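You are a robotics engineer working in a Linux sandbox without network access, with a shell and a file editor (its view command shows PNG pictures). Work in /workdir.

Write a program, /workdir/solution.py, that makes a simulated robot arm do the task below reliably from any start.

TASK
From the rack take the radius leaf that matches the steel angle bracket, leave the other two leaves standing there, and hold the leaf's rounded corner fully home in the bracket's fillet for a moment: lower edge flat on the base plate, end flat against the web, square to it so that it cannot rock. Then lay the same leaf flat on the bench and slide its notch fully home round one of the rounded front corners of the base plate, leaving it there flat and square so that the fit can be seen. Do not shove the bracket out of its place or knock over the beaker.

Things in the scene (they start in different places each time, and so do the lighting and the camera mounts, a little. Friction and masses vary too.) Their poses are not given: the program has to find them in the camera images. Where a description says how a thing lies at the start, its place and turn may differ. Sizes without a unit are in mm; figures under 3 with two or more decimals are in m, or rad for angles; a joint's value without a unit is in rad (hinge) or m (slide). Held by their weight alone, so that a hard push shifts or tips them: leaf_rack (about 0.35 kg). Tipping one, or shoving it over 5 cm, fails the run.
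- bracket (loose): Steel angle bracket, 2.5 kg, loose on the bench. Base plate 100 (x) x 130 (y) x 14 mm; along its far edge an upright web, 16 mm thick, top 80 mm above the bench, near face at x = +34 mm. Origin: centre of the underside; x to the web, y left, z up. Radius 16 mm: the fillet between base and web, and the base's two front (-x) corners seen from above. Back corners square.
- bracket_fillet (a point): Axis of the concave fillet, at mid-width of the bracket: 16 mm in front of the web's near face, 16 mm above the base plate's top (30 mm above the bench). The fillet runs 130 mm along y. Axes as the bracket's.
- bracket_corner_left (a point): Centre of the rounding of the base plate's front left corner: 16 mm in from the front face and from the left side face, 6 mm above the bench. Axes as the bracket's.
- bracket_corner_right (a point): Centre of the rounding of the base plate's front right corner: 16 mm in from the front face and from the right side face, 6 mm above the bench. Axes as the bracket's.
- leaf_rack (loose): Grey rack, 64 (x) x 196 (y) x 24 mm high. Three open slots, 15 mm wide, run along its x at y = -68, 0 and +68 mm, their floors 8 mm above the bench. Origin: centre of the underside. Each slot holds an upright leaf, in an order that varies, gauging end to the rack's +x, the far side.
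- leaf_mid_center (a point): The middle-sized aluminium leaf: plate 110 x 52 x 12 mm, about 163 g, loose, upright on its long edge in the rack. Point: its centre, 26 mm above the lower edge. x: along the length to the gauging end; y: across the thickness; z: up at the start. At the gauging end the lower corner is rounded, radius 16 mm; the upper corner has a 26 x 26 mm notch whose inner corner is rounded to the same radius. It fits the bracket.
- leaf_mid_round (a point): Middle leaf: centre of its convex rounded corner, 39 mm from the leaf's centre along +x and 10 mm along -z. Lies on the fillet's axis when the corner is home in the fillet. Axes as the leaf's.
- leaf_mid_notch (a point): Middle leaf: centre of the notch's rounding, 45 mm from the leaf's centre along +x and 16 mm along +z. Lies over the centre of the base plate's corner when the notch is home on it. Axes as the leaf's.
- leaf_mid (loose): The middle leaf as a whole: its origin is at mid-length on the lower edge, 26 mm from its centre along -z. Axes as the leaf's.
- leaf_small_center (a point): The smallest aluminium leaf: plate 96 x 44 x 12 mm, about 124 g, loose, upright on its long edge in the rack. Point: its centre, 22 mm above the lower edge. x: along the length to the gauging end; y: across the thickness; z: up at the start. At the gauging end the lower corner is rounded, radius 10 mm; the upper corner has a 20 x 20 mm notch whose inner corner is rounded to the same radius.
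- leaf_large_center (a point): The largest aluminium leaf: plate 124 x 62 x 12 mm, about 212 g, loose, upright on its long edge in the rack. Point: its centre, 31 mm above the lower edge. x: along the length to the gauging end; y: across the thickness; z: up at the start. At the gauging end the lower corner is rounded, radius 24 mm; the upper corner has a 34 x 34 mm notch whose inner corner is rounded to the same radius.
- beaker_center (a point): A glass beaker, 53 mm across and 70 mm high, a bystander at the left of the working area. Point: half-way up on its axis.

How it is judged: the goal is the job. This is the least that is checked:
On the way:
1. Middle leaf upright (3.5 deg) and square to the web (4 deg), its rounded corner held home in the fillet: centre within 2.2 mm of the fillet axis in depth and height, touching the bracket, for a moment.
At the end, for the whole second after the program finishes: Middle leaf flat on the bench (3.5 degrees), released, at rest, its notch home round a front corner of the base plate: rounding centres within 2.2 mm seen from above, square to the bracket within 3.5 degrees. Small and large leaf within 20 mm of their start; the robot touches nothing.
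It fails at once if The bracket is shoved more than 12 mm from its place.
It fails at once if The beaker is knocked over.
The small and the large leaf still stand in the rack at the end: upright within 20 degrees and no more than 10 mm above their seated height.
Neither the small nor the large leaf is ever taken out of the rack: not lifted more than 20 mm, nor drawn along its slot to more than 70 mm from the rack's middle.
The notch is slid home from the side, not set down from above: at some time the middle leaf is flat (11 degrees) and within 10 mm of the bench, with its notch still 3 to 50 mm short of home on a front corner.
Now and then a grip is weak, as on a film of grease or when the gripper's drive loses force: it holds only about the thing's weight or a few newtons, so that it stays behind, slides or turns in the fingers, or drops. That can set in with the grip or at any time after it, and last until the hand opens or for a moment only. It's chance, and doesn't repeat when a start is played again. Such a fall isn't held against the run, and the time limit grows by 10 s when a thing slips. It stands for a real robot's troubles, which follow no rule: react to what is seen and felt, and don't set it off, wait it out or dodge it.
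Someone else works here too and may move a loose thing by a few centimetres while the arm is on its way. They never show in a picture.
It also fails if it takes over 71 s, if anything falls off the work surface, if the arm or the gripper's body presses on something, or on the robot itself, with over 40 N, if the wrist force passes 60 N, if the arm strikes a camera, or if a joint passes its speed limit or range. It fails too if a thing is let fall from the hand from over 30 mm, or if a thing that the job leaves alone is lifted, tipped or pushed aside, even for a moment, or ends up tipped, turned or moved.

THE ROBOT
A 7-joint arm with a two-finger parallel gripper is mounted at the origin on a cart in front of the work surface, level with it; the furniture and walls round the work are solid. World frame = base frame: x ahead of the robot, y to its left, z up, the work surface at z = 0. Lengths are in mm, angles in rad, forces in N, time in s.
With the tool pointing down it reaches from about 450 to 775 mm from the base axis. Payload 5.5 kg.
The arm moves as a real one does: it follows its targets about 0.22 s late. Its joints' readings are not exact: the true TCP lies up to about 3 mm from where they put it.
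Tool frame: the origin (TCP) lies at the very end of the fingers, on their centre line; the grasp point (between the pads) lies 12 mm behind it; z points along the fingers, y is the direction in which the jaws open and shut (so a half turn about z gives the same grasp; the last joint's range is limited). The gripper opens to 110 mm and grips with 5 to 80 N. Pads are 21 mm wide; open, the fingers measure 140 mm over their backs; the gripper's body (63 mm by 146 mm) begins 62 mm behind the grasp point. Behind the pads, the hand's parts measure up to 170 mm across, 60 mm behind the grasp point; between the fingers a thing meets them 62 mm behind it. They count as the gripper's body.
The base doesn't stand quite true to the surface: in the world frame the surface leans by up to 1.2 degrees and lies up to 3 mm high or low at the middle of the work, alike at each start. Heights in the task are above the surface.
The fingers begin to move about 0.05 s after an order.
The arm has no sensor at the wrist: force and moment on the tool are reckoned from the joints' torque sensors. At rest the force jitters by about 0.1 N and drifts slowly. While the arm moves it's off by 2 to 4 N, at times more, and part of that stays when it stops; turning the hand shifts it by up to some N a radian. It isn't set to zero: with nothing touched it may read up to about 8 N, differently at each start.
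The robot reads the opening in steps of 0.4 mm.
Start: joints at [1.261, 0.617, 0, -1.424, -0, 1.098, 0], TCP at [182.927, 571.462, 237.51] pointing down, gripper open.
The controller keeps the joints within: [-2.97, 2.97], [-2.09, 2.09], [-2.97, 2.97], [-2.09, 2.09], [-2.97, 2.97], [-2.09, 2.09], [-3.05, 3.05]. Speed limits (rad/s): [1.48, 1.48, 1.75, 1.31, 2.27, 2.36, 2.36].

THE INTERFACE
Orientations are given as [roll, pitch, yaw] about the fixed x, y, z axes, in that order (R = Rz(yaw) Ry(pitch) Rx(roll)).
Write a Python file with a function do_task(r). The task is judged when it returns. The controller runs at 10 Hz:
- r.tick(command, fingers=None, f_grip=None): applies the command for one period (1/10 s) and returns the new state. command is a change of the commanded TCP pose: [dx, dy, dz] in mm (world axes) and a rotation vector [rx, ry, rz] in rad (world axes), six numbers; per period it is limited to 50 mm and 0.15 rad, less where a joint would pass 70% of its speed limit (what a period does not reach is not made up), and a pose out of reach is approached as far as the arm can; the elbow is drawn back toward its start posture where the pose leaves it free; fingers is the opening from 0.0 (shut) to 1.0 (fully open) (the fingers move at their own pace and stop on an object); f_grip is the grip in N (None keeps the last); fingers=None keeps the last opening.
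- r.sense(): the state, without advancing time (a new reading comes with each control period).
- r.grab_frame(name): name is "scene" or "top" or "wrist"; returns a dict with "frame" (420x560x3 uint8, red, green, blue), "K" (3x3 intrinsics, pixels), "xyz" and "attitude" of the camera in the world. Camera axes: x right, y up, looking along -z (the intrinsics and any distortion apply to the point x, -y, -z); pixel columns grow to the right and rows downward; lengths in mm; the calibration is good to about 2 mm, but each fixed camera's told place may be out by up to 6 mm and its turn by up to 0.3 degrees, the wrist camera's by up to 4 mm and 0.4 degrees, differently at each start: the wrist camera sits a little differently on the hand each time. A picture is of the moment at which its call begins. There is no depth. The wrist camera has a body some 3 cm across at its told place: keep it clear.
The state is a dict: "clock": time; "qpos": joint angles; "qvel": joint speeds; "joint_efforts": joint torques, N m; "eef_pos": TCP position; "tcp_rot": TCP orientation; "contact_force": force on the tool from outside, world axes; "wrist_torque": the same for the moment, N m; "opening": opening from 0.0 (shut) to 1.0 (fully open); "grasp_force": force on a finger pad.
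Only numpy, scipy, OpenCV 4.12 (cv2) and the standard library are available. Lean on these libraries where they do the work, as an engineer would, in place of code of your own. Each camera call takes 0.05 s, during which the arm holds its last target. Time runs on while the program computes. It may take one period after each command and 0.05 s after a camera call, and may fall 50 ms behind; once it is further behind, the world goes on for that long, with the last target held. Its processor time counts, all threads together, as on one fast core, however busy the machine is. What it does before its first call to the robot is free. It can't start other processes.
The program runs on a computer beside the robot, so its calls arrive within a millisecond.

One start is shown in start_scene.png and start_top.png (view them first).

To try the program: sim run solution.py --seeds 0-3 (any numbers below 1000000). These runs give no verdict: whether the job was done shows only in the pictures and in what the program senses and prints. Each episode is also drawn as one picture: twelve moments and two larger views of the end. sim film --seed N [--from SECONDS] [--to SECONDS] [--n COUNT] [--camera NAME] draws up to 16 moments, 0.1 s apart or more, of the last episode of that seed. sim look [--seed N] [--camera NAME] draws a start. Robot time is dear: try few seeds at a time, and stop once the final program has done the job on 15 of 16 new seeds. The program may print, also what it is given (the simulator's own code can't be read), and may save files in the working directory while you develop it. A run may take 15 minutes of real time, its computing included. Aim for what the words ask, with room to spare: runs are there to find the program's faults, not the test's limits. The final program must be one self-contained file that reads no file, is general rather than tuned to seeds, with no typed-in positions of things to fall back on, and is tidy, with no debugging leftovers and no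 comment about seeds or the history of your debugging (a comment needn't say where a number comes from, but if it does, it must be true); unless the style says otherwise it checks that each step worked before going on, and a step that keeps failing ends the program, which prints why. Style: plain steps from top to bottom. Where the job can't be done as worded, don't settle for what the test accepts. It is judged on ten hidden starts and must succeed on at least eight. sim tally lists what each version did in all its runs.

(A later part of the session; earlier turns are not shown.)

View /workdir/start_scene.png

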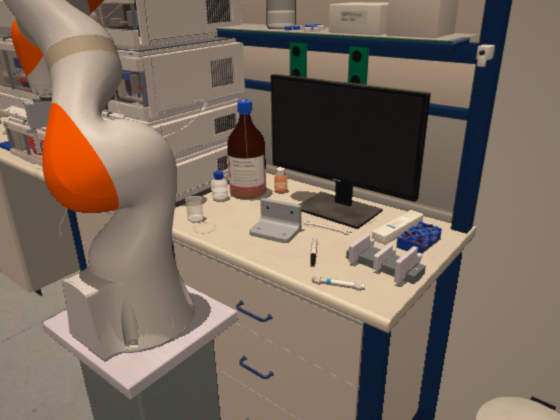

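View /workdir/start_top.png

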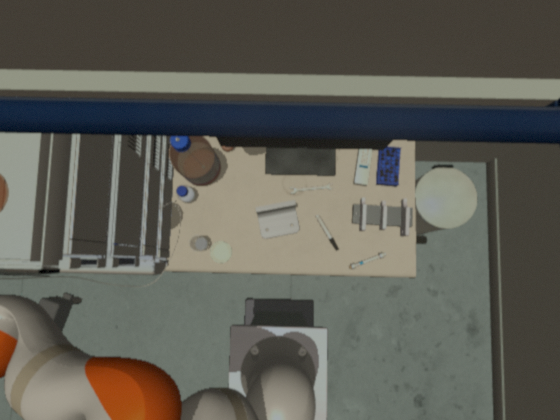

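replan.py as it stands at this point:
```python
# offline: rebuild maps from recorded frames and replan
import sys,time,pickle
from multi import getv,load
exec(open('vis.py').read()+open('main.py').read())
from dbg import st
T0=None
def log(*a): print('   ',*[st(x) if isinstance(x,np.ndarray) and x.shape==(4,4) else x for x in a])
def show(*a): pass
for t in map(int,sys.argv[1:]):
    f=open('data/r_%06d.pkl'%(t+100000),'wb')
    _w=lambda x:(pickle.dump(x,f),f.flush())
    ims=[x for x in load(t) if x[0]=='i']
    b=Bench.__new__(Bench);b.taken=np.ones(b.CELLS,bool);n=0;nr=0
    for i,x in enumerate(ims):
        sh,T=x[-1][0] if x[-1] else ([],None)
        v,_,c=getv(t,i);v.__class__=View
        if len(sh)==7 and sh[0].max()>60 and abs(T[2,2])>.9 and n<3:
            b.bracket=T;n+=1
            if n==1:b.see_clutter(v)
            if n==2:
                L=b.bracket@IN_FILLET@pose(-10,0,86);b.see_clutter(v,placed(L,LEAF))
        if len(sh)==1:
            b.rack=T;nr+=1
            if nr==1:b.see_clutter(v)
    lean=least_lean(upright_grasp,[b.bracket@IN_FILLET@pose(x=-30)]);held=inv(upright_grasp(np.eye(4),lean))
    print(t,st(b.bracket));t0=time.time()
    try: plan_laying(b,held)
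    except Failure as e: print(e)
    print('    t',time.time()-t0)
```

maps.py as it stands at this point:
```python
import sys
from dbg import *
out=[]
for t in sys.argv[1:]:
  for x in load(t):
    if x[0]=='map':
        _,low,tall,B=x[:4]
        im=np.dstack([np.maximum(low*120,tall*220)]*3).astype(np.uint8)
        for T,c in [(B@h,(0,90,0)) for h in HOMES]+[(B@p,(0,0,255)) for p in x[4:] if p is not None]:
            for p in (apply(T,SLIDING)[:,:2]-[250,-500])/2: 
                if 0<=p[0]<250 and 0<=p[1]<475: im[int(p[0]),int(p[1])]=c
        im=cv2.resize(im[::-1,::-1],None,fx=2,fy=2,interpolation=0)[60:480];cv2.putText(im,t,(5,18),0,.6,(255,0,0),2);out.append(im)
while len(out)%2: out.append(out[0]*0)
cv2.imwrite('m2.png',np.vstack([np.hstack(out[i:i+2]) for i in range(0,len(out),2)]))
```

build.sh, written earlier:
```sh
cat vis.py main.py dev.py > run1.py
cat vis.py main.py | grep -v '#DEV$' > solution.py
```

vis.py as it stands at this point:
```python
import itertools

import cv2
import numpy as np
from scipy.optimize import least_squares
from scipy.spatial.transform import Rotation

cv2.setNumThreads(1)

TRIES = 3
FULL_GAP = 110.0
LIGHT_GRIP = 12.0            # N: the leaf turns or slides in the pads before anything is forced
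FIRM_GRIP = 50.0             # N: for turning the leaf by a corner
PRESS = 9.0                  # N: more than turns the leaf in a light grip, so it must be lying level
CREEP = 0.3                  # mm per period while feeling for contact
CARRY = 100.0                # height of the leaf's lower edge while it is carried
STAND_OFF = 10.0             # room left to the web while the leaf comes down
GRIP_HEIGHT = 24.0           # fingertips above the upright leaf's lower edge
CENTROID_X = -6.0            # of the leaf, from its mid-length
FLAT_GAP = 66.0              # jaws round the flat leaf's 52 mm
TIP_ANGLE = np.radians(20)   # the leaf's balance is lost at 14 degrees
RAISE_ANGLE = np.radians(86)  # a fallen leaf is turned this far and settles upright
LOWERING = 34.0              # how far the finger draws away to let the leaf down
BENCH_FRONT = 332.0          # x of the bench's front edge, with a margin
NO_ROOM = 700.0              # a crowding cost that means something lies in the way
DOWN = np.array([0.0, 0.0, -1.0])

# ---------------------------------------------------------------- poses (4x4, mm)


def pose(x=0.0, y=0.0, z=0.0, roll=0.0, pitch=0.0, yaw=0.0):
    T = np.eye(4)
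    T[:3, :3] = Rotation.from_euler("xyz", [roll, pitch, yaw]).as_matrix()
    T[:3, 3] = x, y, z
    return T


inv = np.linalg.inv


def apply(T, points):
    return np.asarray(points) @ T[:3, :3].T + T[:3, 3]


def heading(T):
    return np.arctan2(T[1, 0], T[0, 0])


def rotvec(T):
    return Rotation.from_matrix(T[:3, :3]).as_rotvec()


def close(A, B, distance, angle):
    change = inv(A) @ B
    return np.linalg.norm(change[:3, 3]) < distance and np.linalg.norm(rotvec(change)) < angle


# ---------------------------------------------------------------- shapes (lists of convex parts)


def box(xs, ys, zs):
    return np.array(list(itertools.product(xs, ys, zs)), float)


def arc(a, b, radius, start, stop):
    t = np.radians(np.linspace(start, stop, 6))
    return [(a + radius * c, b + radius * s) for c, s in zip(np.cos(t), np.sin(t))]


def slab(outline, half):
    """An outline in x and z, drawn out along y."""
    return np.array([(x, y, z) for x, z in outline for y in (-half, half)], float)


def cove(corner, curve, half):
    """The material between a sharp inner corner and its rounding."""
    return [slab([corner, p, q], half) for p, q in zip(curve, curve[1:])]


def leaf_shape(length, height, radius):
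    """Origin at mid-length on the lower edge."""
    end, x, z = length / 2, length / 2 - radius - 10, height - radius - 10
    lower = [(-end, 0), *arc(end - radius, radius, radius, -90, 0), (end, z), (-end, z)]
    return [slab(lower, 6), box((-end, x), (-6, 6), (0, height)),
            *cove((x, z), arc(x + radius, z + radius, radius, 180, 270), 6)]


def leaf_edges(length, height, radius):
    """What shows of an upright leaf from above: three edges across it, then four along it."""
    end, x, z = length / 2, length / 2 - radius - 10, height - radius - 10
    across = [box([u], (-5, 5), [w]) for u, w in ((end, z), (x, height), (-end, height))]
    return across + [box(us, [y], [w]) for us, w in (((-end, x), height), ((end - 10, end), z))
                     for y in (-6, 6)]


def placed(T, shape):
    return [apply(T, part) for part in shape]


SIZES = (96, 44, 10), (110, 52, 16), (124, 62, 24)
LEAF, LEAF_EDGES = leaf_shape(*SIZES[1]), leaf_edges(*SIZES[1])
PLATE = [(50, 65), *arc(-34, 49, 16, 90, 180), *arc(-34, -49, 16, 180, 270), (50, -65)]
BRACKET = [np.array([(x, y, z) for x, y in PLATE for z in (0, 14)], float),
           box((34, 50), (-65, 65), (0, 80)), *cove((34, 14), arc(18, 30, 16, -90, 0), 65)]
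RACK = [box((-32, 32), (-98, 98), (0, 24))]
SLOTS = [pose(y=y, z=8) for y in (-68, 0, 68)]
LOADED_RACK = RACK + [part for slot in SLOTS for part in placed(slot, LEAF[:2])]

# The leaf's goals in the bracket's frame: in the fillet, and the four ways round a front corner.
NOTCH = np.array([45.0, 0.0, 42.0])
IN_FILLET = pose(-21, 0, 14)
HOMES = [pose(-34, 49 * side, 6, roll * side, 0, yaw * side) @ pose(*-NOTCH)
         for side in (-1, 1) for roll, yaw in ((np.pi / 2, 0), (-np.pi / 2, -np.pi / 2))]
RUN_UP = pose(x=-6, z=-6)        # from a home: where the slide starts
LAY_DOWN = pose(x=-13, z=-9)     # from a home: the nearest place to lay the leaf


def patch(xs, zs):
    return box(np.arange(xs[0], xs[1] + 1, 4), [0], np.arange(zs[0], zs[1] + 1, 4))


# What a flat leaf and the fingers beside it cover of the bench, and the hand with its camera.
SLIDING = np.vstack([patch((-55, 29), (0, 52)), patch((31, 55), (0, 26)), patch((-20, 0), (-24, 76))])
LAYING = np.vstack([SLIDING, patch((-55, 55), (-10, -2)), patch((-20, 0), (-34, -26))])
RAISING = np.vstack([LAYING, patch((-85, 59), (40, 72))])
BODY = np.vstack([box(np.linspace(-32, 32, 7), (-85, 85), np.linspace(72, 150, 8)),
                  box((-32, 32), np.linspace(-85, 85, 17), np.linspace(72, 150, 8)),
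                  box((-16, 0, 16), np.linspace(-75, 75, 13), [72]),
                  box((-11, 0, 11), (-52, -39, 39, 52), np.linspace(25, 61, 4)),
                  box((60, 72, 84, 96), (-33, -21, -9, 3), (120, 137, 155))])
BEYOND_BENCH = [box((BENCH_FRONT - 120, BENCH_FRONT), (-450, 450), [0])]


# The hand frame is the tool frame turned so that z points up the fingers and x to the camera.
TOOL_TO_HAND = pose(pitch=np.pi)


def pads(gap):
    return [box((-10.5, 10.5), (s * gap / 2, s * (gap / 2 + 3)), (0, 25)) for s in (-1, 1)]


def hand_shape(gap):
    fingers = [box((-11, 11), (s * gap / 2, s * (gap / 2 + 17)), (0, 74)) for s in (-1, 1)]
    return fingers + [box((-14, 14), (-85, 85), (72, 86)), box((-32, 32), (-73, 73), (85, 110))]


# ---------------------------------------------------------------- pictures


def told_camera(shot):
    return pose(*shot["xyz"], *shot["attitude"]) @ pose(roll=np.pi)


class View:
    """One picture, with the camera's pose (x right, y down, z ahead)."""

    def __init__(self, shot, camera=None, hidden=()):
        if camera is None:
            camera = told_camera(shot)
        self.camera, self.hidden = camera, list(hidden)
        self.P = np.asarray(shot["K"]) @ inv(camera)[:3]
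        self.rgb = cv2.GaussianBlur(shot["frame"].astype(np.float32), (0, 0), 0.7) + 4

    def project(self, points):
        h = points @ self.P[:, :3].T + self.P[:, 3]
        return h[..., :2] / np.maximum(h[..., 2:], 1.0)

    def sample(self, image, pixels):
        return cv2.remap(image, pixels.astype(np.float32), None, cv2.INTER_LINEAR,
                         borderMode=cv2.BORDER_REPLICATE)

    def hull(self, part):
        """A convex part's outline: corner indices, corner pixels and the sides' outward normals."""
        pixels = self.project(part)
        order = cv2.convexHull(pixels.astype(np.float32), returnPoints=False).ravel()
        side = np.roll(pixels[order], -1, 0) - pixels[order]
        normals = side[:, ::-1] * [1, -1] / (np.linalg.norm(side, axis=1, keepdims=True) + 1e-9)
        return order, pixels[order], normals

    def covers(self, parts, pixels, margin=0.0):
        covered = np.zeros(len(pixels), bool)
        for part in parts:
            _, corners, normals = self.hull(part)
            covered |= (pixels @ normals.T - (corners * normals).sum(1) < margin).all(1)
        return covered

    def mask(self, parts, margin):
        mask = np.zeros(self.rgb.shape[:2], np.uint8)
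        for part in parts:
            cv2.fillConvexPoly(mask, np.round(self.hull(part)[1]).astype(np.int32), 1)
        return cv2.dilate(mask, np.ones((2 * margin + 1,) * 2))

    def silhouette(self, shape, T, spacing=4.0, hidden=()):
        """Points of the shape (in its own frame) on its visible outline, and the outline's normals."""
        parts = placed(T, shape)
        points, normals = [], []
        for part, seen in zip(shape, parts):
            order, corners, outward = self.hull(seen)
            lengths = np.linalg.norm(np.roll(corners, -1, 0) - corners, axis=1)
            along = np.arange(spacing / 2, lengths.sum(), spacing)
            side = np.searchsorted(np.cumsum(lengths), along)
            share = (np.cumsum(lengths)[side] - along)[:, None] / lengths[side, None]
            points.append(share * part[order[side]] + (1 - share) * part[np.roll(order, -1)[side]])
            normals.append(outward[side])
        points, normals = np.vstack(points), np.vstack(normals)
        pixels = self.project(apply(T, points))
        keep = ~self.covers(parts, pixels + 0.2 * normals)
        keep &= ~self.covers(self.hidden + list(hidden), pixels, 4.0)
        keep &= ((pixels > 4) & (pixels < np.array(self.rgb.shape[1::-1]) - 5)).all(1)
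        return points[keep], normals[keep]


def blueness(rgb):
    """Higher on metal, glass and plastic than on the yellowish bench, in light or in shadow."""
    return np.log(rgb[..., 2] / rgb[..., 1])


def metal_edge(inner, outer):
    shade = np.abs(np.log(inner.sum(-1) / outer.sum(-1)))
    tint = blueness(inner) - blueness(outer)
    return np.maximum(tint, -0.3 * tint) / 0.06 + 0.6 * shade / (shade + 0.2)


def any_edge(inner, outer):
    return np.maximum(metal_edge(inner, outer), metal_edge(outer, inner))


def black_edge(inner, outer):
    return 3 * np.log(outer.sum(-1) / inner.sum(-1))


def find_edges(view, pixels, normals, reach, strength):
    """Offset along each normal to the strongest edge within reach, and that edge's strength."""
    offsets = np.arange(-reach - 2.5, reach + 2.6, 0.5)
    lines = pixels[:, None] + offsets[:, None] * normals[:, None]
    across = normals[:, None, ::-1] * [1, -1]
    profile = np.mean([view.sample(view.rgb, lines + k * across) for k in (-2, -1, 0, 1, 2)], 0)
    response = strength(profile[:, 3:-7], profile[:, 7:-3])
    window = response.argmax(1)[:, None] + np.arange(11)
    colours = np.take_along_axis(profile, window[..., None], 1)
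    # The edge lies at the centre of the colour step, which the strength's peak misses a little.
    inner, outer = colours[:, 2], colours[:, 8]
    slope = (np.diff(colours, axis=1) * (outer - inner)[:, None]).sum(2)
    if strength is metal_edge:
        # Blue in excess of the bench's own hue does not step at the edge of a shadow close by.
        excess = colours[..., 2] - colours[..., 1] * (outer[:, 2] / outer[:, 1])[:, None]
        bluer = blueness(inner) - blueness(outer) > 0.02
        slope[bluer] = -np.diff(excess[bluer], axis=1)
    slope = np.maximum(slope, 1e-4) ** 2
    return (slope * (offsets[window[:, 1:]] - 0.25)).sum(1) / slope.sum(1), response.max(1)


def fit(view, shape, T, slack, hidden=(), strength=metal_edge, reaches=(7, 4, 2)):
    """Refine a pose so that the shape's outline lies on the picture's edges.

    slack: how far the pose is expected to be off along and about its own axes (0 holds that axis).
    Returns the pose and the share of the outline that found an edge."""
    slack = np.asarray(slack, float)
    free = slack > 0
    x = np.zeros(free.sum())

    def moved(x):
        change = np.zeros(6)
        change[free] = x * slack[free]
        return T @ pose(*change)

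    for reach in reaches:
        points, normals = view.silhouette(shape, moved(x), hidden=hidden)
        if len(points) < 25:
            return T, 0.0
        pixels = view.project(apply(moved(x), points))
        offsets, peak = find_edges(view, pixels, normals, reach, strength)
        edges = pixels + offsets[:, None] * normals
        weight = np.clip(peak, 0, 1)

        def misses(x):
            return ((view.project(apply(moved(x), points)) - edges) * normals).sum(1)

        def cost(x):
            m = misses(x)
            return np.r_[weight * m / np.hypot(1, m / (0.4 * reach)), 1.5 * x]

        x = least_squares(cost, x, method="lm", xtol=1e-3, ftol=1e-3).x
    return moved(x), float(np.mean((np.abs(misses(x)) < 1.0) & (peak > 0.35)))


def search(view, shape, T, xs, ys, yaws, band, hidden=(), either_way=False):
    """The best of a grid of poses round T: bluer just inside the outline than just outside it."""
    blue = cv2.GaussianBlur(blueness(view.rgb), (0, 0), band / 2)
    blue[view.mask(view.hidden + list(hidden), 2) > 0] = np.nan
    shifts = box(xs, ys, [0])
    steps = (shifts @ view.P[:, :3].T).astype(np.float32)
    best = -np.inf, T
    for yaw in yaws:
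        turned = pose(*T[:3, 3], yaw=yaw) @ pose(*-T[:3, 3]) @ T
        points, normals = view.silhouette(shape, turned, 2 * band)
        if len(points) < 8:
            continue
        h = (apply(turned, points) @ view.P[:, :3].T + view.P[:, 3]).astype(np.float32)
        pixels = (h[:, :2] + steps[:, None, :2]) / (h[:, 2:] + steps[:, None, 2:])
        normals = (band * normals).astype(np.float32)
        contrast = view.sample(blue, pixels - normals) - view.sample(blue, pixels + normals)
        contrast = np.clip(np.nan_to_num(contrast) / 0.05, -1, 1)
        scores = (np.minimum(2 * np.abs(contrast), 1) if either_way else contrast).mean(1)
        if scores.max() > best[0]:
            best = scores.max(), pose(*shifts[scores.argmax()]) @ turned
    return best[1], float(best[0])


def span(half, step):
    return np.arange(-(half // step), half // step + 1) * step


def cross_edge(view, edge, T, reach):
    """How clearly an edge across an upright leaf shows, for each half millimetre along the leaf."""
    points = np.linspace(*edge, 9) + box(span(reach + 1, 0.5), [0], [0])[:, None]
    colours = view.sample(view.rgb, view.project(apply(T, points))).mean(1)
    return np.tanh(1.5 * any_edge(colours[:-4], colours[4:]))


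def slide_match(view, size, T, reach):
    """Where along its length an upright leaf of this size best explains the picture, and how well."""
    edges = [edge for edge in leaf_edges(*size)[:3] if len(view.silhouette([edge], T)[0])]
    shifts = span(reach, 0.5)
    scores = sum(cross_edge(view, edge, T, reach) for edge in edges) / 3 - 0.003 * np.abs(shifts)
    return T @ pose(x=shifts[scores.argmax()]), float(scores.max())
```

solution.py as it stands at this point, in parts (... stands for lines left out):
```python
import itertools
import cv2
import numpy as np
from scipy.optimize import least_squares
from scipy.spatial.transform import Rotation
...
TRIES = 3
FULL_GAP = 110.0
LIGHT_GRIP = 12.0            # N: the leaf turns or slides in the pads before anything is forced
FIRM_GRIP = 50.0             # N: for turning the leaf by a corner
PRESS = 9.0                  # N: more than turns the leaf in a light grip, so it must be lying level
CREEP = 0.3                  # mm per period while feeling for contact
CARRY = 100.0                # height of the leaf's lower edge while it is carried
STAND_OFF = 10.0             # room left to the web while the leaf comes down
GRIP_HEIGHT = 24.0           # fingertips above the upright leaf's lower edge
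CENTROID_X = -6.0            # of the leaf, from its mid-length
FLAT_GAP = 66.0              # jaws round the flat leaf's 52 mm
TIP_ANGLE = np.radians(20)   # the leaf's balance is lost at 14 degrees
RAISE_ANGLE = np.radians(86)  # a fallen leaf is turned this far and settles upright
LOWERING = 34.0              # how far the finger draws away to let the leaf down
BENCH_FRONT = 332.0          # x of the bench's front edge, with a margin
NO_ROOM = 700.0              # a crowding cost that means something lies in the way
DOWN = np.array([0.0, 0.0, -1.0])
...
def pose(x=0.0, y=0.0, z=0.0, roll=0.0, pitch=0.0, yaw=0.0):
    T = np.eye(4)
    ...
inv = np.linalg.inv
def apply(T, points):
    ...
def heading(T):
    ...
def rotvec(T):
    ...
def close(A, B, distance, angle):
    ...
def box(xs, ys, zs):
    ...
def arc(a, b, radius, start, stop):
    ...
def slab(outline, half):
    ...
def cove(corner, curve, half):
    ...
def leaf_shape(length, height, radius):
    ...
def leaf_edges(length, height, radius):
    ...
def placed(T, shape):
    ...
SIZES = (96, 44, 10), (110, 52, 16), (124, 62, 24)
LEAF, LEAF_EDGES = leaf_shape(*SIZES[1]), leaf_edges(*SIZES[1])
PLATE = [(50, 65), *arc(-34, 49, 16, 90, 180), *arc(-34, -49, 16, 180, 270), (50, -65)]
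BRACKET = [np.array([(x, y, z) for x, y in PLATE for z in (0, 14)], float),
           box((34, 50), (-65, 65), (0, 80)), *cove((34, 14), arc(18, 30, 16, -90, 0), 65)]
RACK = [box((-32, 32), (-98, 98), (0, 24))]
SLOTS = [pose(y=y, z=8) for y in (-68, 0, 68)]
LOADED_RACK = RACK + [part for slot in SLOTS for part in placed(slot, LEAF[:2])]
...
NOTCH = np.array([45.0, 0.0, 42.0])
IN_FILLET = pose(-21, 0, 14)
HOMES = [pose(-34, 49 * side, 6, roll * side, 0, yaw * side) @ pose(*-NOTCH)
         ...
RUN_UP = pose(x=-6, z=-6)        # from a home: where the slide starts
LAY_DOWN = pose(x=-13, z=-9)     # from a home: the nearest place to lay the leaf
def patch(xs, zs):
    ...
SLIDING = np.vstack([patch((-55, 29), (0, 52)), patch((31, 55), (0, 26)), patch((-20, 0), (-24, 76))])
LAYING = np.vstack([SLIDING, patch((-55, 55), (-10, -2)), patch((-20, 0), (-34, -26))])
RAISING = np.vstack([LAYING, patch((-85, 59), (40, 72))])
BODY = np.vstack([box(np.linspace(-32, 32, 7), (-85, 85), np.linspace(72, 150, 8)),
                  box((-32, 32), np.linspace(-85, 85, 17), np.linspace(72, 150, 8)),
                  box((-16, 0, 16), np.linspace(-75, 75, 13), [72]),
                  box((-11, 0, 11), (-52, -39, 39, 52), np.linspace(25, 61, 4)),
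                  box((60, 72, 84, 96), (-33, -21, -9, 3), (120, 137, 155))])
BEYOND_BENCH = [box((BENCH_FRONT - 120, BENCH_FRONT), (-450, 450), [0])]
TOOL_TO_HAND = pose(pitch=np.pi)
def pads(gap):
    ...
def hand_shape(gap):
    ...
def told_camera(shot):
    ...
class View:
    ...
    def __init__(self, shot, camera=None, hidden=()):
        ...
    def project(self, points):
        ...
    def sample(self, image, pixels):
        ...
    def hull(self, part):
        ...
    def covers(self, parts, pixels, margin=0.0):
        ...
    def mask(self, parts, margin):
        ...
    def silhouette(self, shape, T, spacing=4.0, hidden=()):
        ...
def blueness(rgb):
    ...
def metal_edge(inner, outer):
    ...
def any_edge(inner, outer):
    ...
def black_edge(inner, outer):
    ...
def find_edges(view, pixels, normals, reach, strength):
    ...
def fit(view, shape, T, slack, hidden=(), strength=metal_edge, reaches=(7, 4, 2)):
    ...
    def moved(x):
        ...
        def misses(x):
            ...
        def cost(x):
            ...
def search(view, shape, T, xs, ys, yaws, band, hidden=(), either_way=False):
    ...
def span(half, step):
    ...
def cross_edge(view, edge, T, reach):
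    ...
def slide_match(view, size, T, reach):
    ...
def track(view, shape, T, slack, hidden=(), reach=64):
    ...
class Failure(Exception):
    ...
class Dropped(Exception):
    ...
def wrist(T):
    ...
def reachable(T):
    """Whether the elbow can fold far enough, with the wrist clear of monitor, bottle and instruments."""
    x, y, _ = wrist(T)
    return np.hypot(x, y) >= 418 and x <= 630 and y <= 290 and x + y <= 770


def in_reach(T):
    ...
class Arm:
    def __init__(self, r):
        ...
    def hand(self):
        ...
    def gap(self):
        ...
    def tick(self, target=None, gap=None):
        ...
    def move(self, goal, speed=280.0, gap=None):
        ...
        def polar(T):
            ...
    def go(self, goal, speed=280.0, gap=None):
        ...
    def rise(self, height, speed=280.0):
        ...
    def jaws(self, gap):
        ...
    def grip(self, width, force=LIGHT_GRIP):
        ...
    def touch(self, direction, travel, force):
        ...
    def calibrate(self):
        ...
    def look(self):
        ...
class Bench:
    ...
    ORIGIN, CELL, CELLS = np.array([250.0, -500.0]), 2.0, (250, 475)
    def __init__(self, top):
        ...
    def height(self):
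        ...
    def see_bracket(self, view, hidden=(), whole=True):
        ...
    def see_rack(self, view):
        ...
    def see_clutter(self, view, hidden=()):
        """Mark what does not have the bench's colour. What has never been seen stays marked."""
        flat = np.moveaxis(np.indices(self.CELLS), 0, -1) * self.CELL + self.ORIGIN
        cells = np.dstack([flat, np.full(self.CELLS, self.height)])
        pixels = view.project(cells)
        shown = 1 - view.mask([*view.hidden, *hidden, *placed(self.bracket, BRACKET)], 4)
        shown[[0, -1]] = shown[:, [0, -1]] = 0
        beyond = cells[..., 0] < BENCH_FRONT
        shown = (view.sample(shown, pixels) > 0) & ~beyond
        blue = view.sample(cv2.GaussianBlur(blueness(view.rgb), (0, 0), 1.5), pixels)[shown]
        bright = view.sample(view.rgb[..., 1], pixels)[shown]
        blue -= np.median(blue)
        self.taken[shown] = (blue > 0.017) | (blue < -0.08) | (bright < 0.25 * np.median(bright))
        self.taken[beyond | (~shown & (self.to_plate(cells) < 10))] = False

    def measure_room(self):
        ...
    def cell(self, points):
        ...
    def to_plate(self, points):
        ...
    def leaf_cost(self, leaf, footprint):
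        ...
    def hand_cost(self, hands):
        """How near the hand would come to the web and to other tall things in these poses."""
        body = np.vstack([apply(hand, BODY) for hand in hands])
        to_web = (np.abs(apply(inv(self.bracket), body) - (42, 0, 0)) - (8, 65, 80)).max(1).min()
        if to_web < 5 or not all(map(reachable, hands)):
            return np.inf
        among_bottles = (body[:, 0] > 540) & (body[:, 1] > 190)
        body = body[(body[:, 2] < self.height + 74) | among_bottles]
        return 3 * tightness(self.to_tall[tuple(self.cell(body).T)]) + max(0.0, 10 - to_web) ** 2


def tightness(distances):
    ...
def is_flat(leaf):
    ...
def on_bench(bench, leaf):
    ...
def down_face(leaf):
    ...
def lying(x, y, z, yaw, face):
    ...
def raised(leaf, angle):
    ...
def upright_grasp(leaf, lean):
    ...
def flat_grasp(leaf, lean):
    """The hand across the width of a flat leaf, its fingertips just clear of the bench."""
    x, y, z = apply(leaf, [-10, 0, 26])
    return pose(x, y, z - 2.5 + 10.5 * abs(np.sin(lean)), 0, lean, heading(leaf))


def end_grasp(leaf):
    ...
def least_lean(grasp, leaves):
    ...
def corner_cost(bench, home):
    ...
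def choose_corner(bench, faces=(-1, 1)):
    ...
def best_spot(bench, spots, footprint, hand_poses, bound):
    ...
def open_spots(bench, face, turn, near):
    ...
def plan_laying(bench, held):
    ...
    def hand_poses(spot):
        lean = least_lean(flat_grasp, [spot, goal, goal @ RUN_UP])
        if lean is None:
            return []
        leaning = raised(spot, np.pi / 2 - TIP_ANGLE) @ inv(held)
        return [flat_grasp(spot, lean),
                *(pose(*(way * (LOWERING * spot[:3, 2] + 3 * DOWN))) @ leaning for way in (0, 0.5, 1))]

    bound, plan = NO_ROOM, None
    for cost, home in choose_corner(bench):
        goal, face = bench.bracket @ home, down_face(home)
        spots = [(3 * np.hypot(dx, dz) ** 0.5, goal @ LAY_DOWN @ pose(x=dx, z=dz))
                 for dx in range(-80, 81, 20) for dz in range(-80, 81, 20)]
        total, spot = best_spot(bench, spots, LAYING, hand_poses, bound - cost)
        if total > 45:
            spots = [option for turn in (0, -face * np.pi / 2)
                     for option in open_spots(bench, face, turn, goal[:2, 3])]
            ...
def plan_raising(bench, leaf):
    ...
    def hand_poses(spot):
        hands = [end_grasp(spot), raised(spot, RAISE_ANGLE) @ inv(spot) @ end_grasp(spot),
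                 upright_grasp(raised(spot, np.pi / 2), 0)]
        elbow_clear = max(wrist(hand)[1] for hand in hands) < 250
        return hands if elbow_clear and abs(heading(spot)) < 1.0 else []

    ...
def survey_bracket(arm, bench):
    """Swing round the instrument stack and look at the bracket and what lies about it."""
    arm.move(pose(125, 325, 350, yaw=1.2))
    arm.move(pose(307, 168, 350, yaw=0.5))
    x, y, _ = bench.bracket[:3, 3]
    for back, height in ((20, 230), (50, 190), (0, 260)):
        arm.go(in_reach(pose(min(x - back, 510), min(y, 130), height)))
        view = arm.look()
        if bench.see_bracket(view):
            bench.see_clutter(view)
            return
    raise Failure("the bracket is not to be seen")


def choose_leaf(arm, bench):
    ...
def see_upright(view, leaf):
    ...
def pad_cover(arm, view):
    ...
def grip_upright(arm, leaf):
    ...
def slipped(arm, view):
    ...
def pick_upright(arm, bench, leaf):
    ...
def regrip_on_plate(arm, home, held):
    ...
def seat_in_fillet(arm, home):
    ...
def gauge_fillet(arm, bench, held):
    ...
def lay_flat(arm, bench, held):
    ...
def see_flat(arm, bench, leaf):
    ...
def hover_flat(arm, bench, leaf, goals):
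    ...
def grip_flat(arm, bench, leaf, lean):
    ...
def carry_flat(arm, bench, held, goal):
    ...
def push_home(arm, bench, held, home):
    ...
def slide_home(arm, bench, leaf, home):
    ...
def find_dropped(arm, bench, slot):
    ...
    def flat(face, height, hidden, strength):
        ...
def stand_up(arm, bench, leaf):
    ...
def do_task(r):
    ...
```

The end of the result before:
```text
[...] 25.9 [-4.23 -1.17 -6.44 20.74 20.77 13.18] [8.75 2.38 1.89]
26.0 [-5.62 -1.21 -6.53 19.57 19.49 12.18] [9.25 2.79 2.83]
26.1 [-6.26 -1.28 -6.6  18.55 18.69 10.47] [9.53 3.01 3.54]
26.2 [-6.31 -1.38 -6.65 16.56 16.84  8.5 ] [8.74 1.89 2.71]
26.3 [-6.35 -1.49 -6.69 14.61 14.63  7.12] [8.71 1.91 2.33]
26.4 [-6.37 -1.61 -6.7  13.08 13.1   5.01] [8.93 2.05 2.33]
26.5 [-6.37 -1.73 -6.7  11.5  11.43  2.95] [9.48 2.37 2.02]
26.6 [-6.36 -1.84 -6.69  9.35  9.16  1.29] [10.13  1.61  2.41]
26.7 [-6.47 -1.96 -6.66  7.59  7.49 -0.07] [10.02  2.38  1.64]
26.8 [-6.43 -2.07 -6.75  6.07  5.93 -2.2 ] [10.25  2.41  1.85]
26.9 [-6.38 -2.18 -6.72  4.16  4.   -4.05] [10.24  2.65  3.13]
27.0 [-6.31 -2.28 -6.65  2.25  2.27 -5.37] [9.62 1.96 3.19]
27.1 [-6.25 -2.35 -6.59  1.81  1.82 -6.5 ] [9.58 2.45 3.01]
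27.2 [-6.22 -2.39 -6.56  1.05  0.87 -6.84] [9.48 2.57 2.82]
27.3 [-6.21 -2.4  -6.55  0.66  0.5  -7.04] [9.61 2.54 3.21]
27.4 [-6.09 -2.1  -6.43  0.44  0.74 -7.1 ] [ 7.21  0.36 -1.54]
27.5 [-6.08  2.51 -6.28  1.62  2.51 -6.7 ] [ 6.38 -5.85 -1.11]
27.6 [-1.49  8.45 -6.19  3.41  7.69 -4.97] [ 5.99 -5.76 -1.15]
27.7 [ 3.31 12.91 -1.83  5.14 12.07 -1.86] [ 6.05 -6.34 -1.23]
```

```bash
cd /workdir; python3 - <<'E'
s=open('vis.py').read()
a=s.index("BODY = ");b=s.index("                  box((-11, 0, 11)")
s=s[:a]+'''BODY = np.vstack([box(np.linspace(-32, 32, 7), (-74, 74), np.linspace(73, 150, 8)),
                  box((-32, 32), np.linspace(-74, 74, 15), np.linspace(73, 150, 8)),
                  box((-16, 0, 16), np.linspace(-64, 64, 11), [73]),
'''+s[b:]
open('vis.py','w').write(s)
s=open('main.py').read()
s=s.replace("for turn in (0, -face * np.pi / 2)\n","for turn in -face * np.radians([0, 45, 90, 125])\n")
s=s.replace("        return hands if elbow_clear and","        hands += [hands[0] @ pose(y=side) for side in (-11, 11)]    # wide open, the hand is broader\n        return hands if elbow_clear and")
open('main.py','w').write(s)
E
sh build.sh;T="48433 64645 57303 55285 2220 2617"; python3 replan.py $T; python3 maps.py $(for t in $T; do echo $((t+100000)); done)
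```

View /workdir/m2.png

```text
48433 [457.86  58.17  -0.07   0.     0.     0.49]
    homes [ 221.82 1718.47 1064.43  948.  ]
there is no room to lay the leaf down
    t 0.1681210994720459
64645 [423.32 171.45  -0.62   0.     0.    15.77]
    homes [ 68.82 658.47    inf    inf]
    plan 123.06256985002642 [-79. -91.   6. -90.   0.   0.] [ 102.77   -0.    -65.69 -180.     39.23 -180.  ]
    t 0.1090538501739502
57303 [440.77 130.09   0.37   0.     0.     9.96]
    homes [  37.79 2058.47     inf   17.38]
    plan 80.41325158254415 [-76.  94.   6. -90.   0. -90.] [-0.  0.  0.  0.  0.  0.]
    t 0.09886932373046875
55285 [468.48  33.66   0.36   0.     0.   -18.3 ]
    homes [53.86   inf  0.   20.64]
    plan 30.0 [-79.  91.   6.  90.   0.   0.] [ 80.  -0. -60.   0.   0.  -0.]
    t 0.03204011917114258
2220 [556.16  97.21   0.51   0.     0.   -18.59]
    homes [0. 0. 0. 0.]
    plan 0.0 [-79. -91.   6. -90.   0.   0.] [ 0.  0.  0.  0.  0. -0.]
    t 0.015031576156616211
2617 [556.24  32.84   0.93   0.     0.    -5.41]
    homes [2232. 5172.    0.    0.]
    plan 0.0 [-79.  91.   6.  90.   0.   0.] [0. 0. 0. 0. 0. 0.]
    t 0.009373188018798828
```

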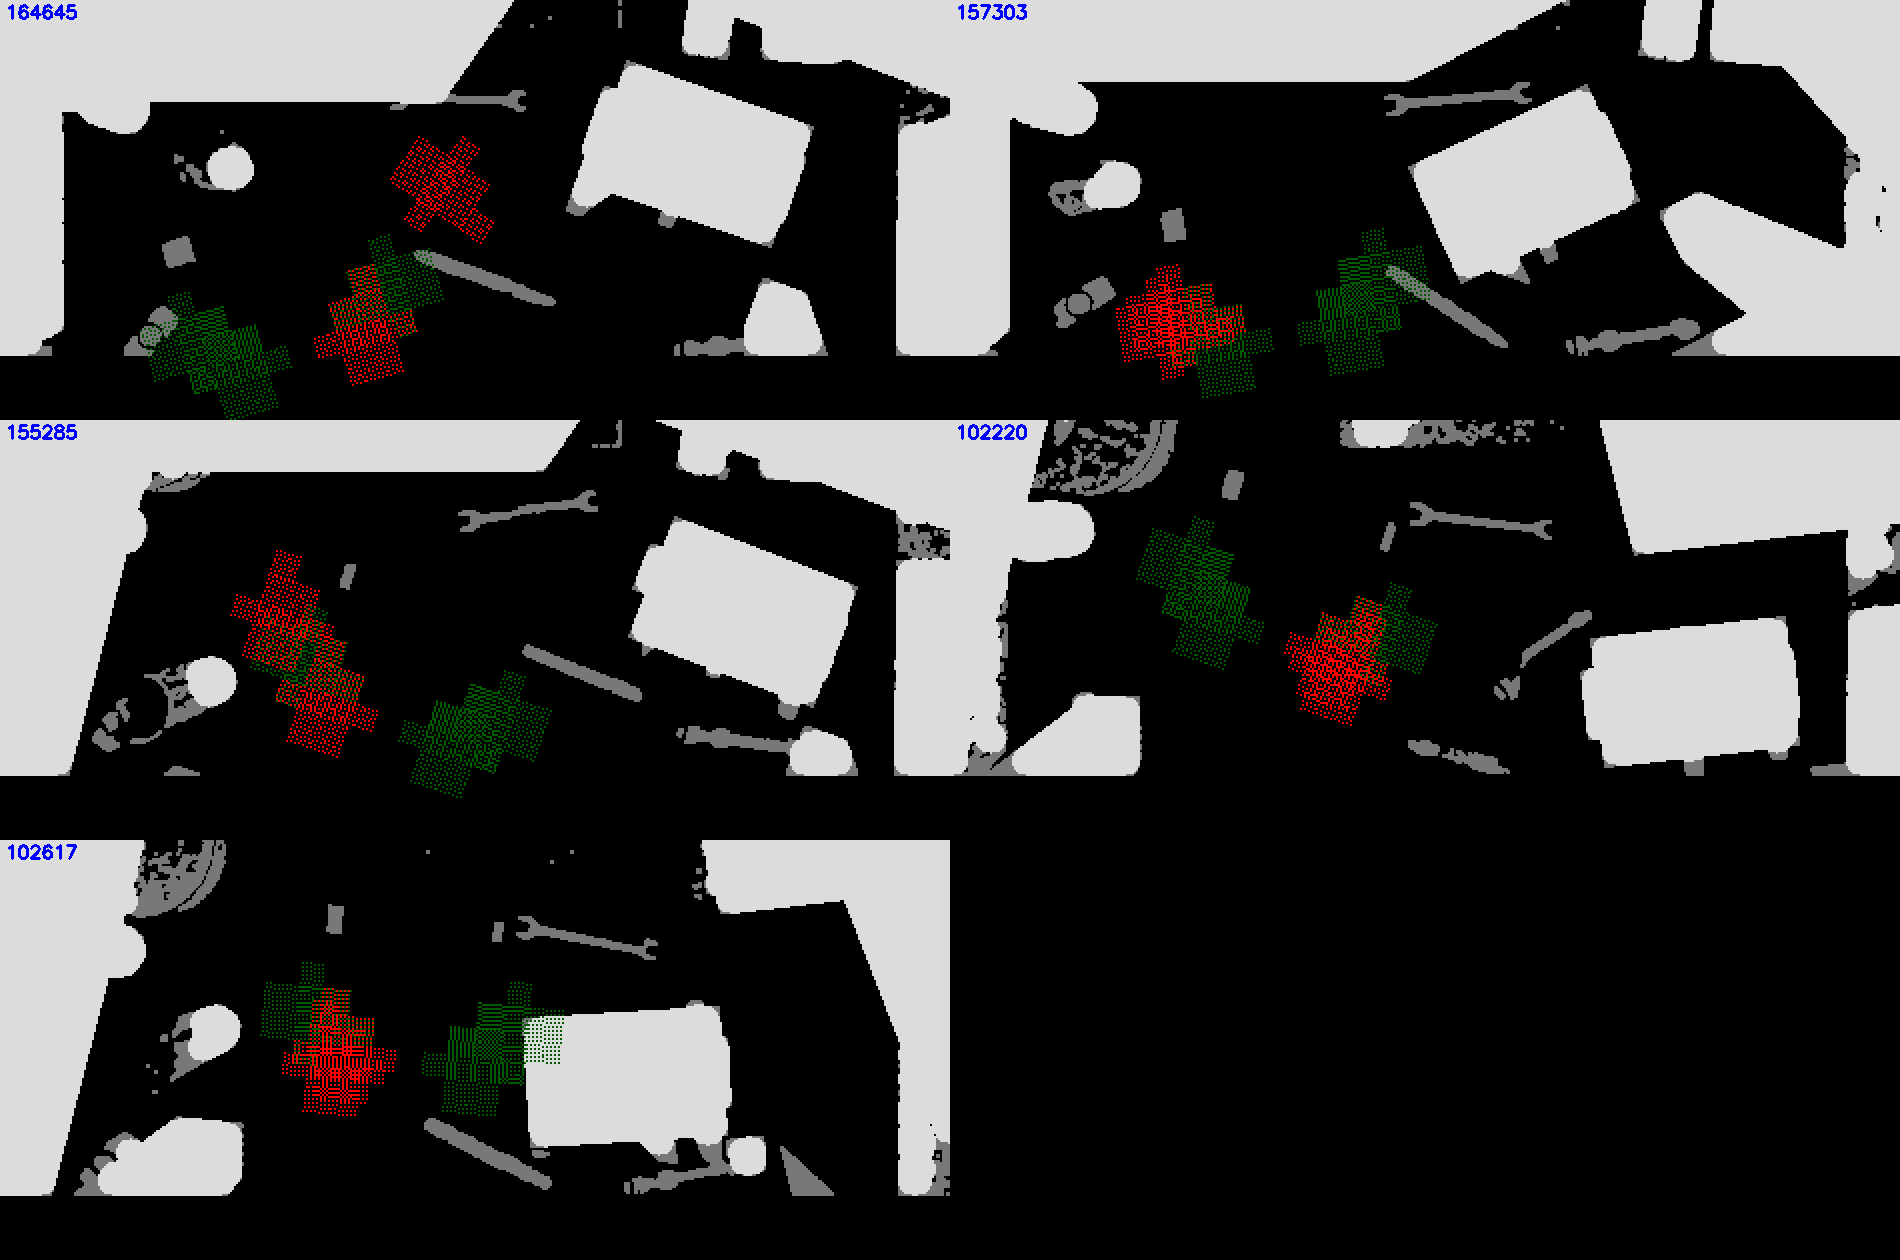

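```bash
cd /workdir; python3 - <<'E'
s=open('main.py').read()
s=s.replace("z - 2.5 + 10.5","z - 1.5 + 10.5").replace("self.height + 74)","self.height + 72)").replace("x <= 630 and","x <= 640 and")
s=s.replace("pose(min(x - back, 510), min(y, 130), height)","pose(np.clip(x - back, 480, 510), min(y, 130), height)").replace("((20, 230), (50, 190), (0, 260))","((20, 240), (50, 190), (0, 280))")
s=s.replace("        self.taken[beyond | (~shown & (self.to_plate(cells) < 10))] = False\n","        self.taken[cells[..., 0] > BENCH_BACK] = True\n        self.taken[beyond | (~shown & (self.to_plate(cells) < 10))] = False\n")
open('main.py','w').write(s)
s=open('vis.py').read()
s=s.replace("NO_ROOM =","BENCH_BACK = 655.0           # x where the monitor's foot and the stores begin\nNO_ROOM =")
open('vis.py','w').write(s)
E
cat > summ.py <<'E'
import sys,re
for blk in re.split(r'(?m)^(?=seed \d+: )',open(sys.argv[1]).read()):
    if not blk.startswith('seed'): continue
    L=blk.splitlines();print(L[0],re.search(r"\{.*\}",L[1]).group(0),L[3].strip() if len(L)>3 else '')
    B=[list(map(float,m.group(1).split())) for m in re.finditer(r'track 7 \[([^\]]*)\] (?:0\.[5-9]|1)',blk)];B=[b for b in B if abs(b[3])<1]
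    if len(B)>2: print('    bracket',B[2][:2],B[2][5],'->',B[-1][:2],B[-1][5])
    for l in L[4:]:
        if re.search('FILLET|CORNER|plan|homes|NO touch|resync|The |Stopped|Done|fallen|raise|standing|Error|line',l): print(l[:170])
E
sh build.sh; sim run run1.py --seeds 101,106-112 > o.txt; python3 summ.py o.txt; python3 maps.py $(grep -o 'tag [0-9]*' o.txt | cut -c5-)
```

View /workdir/m2.png

```text
seed 101: ran (44.13 s, 0.92 s of it while the program computed) {'wrist_N': 25.32, 'joint_speed': 0.57} tag 008141
    bracket [457.82, 58.21] 0.45 -> [458.43, 58.17] 0.51
    19.1 FILLET True 0.07 -1.77
    20.3 homes [ 222.03 1738.47   20.34  948.  ]
    20.4 plan 80.55 [-79.  91.   6.  90.   0.   0.] [208.9    0.    -6.32   0.    13.15   0.  ]
    28.6 CORNER 205.12 -31.37 13.21
    41.7 CORNER -0.84 -0.19 0.07
    Done: the leaf was gauged in the fillet and lies home on a front corner.
seed 106: ran (46.29 s, 0.69 s of it while the program computed) {'wrist_N': 23.28, 'joint_speed': 0.53} tag 052914
    bracket [477.02, -9.55] 16.24 -> [477.86, -9.12] 16.29
    19.2 FILLET True 1.49 -1.56
    20.4 homes [ 623.55 2376.58 2423.53 1941.96]
    20.4 plan 691.66 [-79. -91.   6. -90.   0.   0.] [ 101.28    0.    281.4  -180.     57.89 -180.  ]
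    30.3 CORNER 45.14 175.0 122.2
    43.9 CORNER -0.2 -0.37 -0.03
    Done: the leaf was gauged in the fillet and lies home on a front corner.
seed 107: ran (46.35 s, 0.45 s of it while the program computed) {'wrist_N': 22.13, 'joint_speed': 0.48} tag 036130
    bracket [450.03, 112.46] 3.09 -> [450.21, 113.72] 2.97
    20.7 FILLET True 1.54 -2.98
    21.9 homes [  33.01     inf   50.87 1268.  ]
    22.0 plan 94.66 [-79. -91.   6. -90.   0.   0.] [ 107.95   -0.    -51.38 -180.     82.33 -180.  ]
    31.1 CORNER 68.72 -154.48 99.18
    44.0 CORNER -1.02 -0.8 -0.04
    Done: the leaf was gauged in the fillet and lies home on a front corner.
seed 108: ran (39.24 s, 0.54 s of it while the program computed) {'wrist_N': 24.83, 'joint_speed': 0.48} tag 036758
    bracket [517.52, -2.99] -17.69 -> [517.61, -3.53] -18.16
    19.3 FILLET True -0.05 -2.93
    20.5 homes [ 3795.49 10092.       0.       0.  ]
    20.5 plan 0.0 [-76.  94.   6. -90.   0. -90.] [ 0.  0.  0. -0.  0. -0.]
    29.8 CORNER -12.37 -10.68 -0.6
    36.8 CORNER -0.31 -0.82 -0.13
    Done: the leaf was gauged in the fillet and lies home on a front corner.
seed 109: ran (39.5 s, 0.4 s of it while the program computed) {'wrist_N': 21.84, 'joint_speed': 0.64} tag 064922
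    bracket [537.61, 11.92] 5.03 -> [538.83, 12.2] 4.88
    20.0 FILLET True 0.21 -2.97
    21.2 homes [ 0.   0.  46.2  0. ]
    21.2 plan 0.0 [-79. -91.   6. -90.   0.   0.] [0. 0. 0. 0. 0. 0.]
    30.2 CORNER -13.28 -9.83 -0.32
    37.1 CORNER -0.21 -0.61 -0.03
    Done: the leaf was gauged in the fillet and lies home on a front corner.
seed 110: ran (38.81 s, 0.61 s of it while the program computed) {'wrist_N': 23.35, 'joint_speed': 0.64} tag 008305
    bracket [525.94, 129.98] -0.43 -> [526.49, 129.91] -0.55
    19.5 FILLET True 0.09 -2.02
    20.7 homes [8. 0. 0. 0.]
    20.7 plan 0.0 [-79.  91.   6.  90.   0.   0.] [ 0. -0.  0.  0.  0. -0.]
    29.5 CORNER -13.23 -9.72 -0.11
    36.4 CORNER 0.15 0.29 -0.32
    Done: the leaf was gauged in the fillet and lies home on a front corner.
seed 111: ran (39.7 s, 0.5 s of it while the program computed) {'wrist_N': 21.7, 'joint_speed': 0.56} tag 025700
    bracket [568.13, 80.34] 3.75 -> [568.82, 80.97] 3.78
    19.8 FILLET True 0.55 -2.54
    21.0 homes [  0. 200.   0.   0.]
    21.0 plan 0.0 [-79. -91.   6. -90.   0.   0.] [0. 0. 0. 0. 0. 0.]
    30.1 CORNER -12.06 -19.7 -0.75
    37.3 CORNER -0.25 -0.34 0.09
    Done: the leaf was gauged in the fillet and lies home on a front corner.
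seed 112: ran (39.61 s, 0.41 s of it while the program computed) {'wrist_N': 20.75, 'joint_speed': 0.56} tag 017352
    bracket [566.46, 122.02] -3.96 -> [567.05, 122.47] -3.96
    20.1 FILLET True -0.29 -2.91
    21.3 homes [0. 0. 0. 0.]
    21.3 plan 0.0 [-79.  91.   6.  90.   0.   0.] [0. 0. 0. 0. 0. 0.]
    30.1 CORNER -13.94 -12.88 -0.07
    37.2 CORNER -0.08 0.75 -0.3
    Done: the leaf was gauged in the fillet and lies home on a front corner.
```

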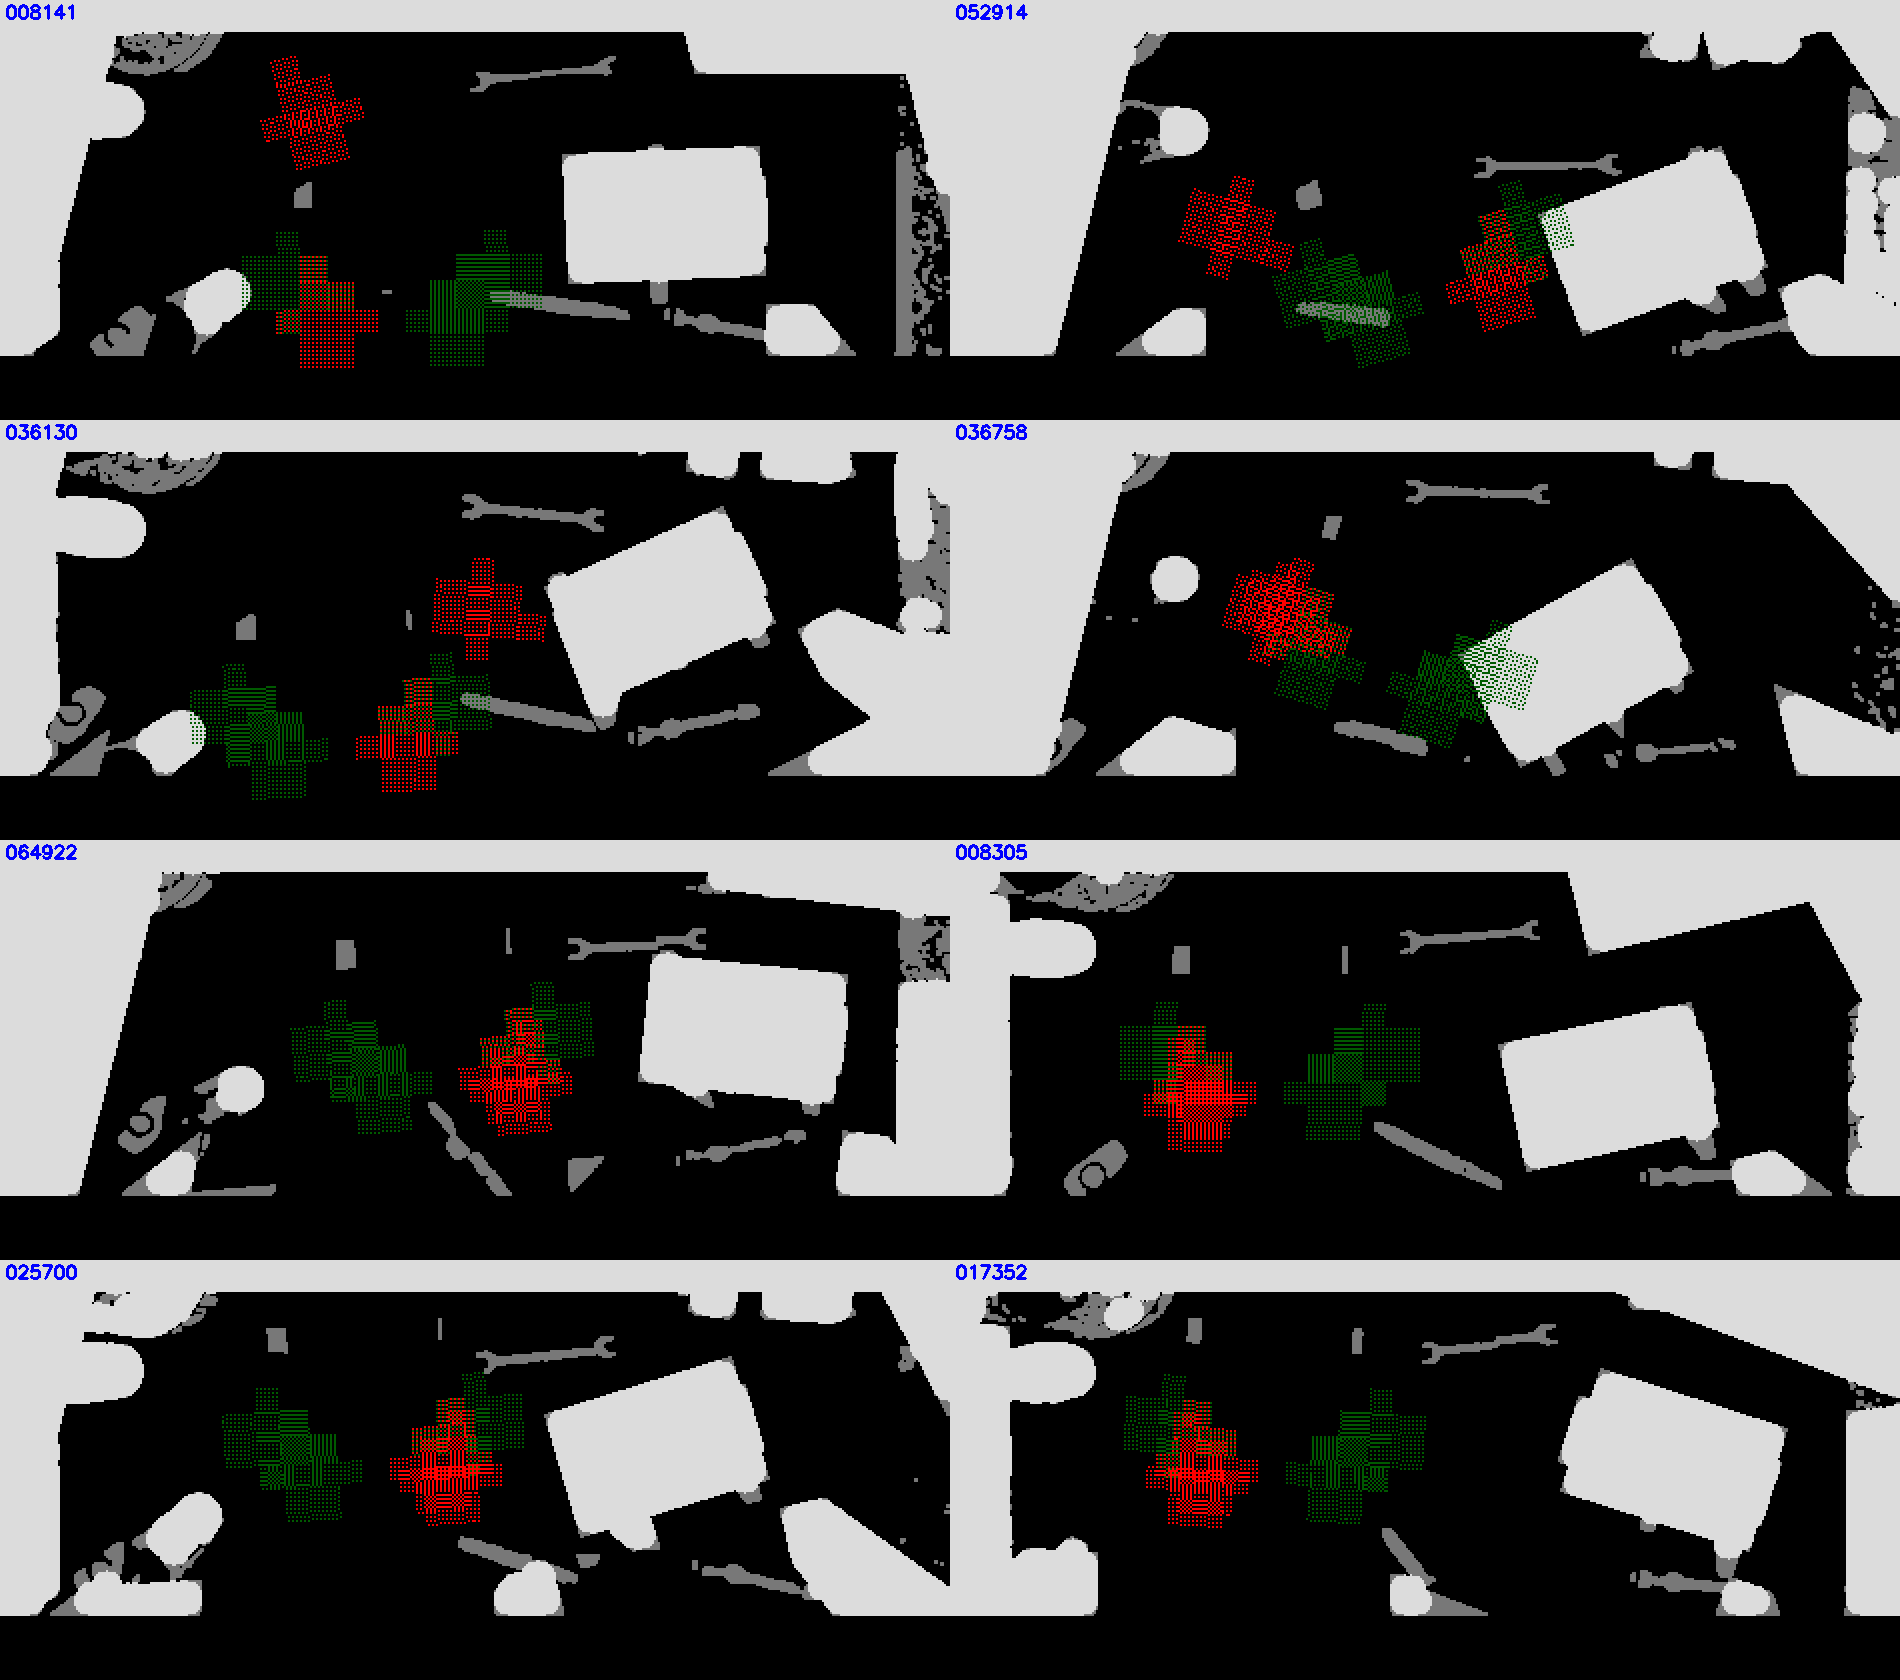

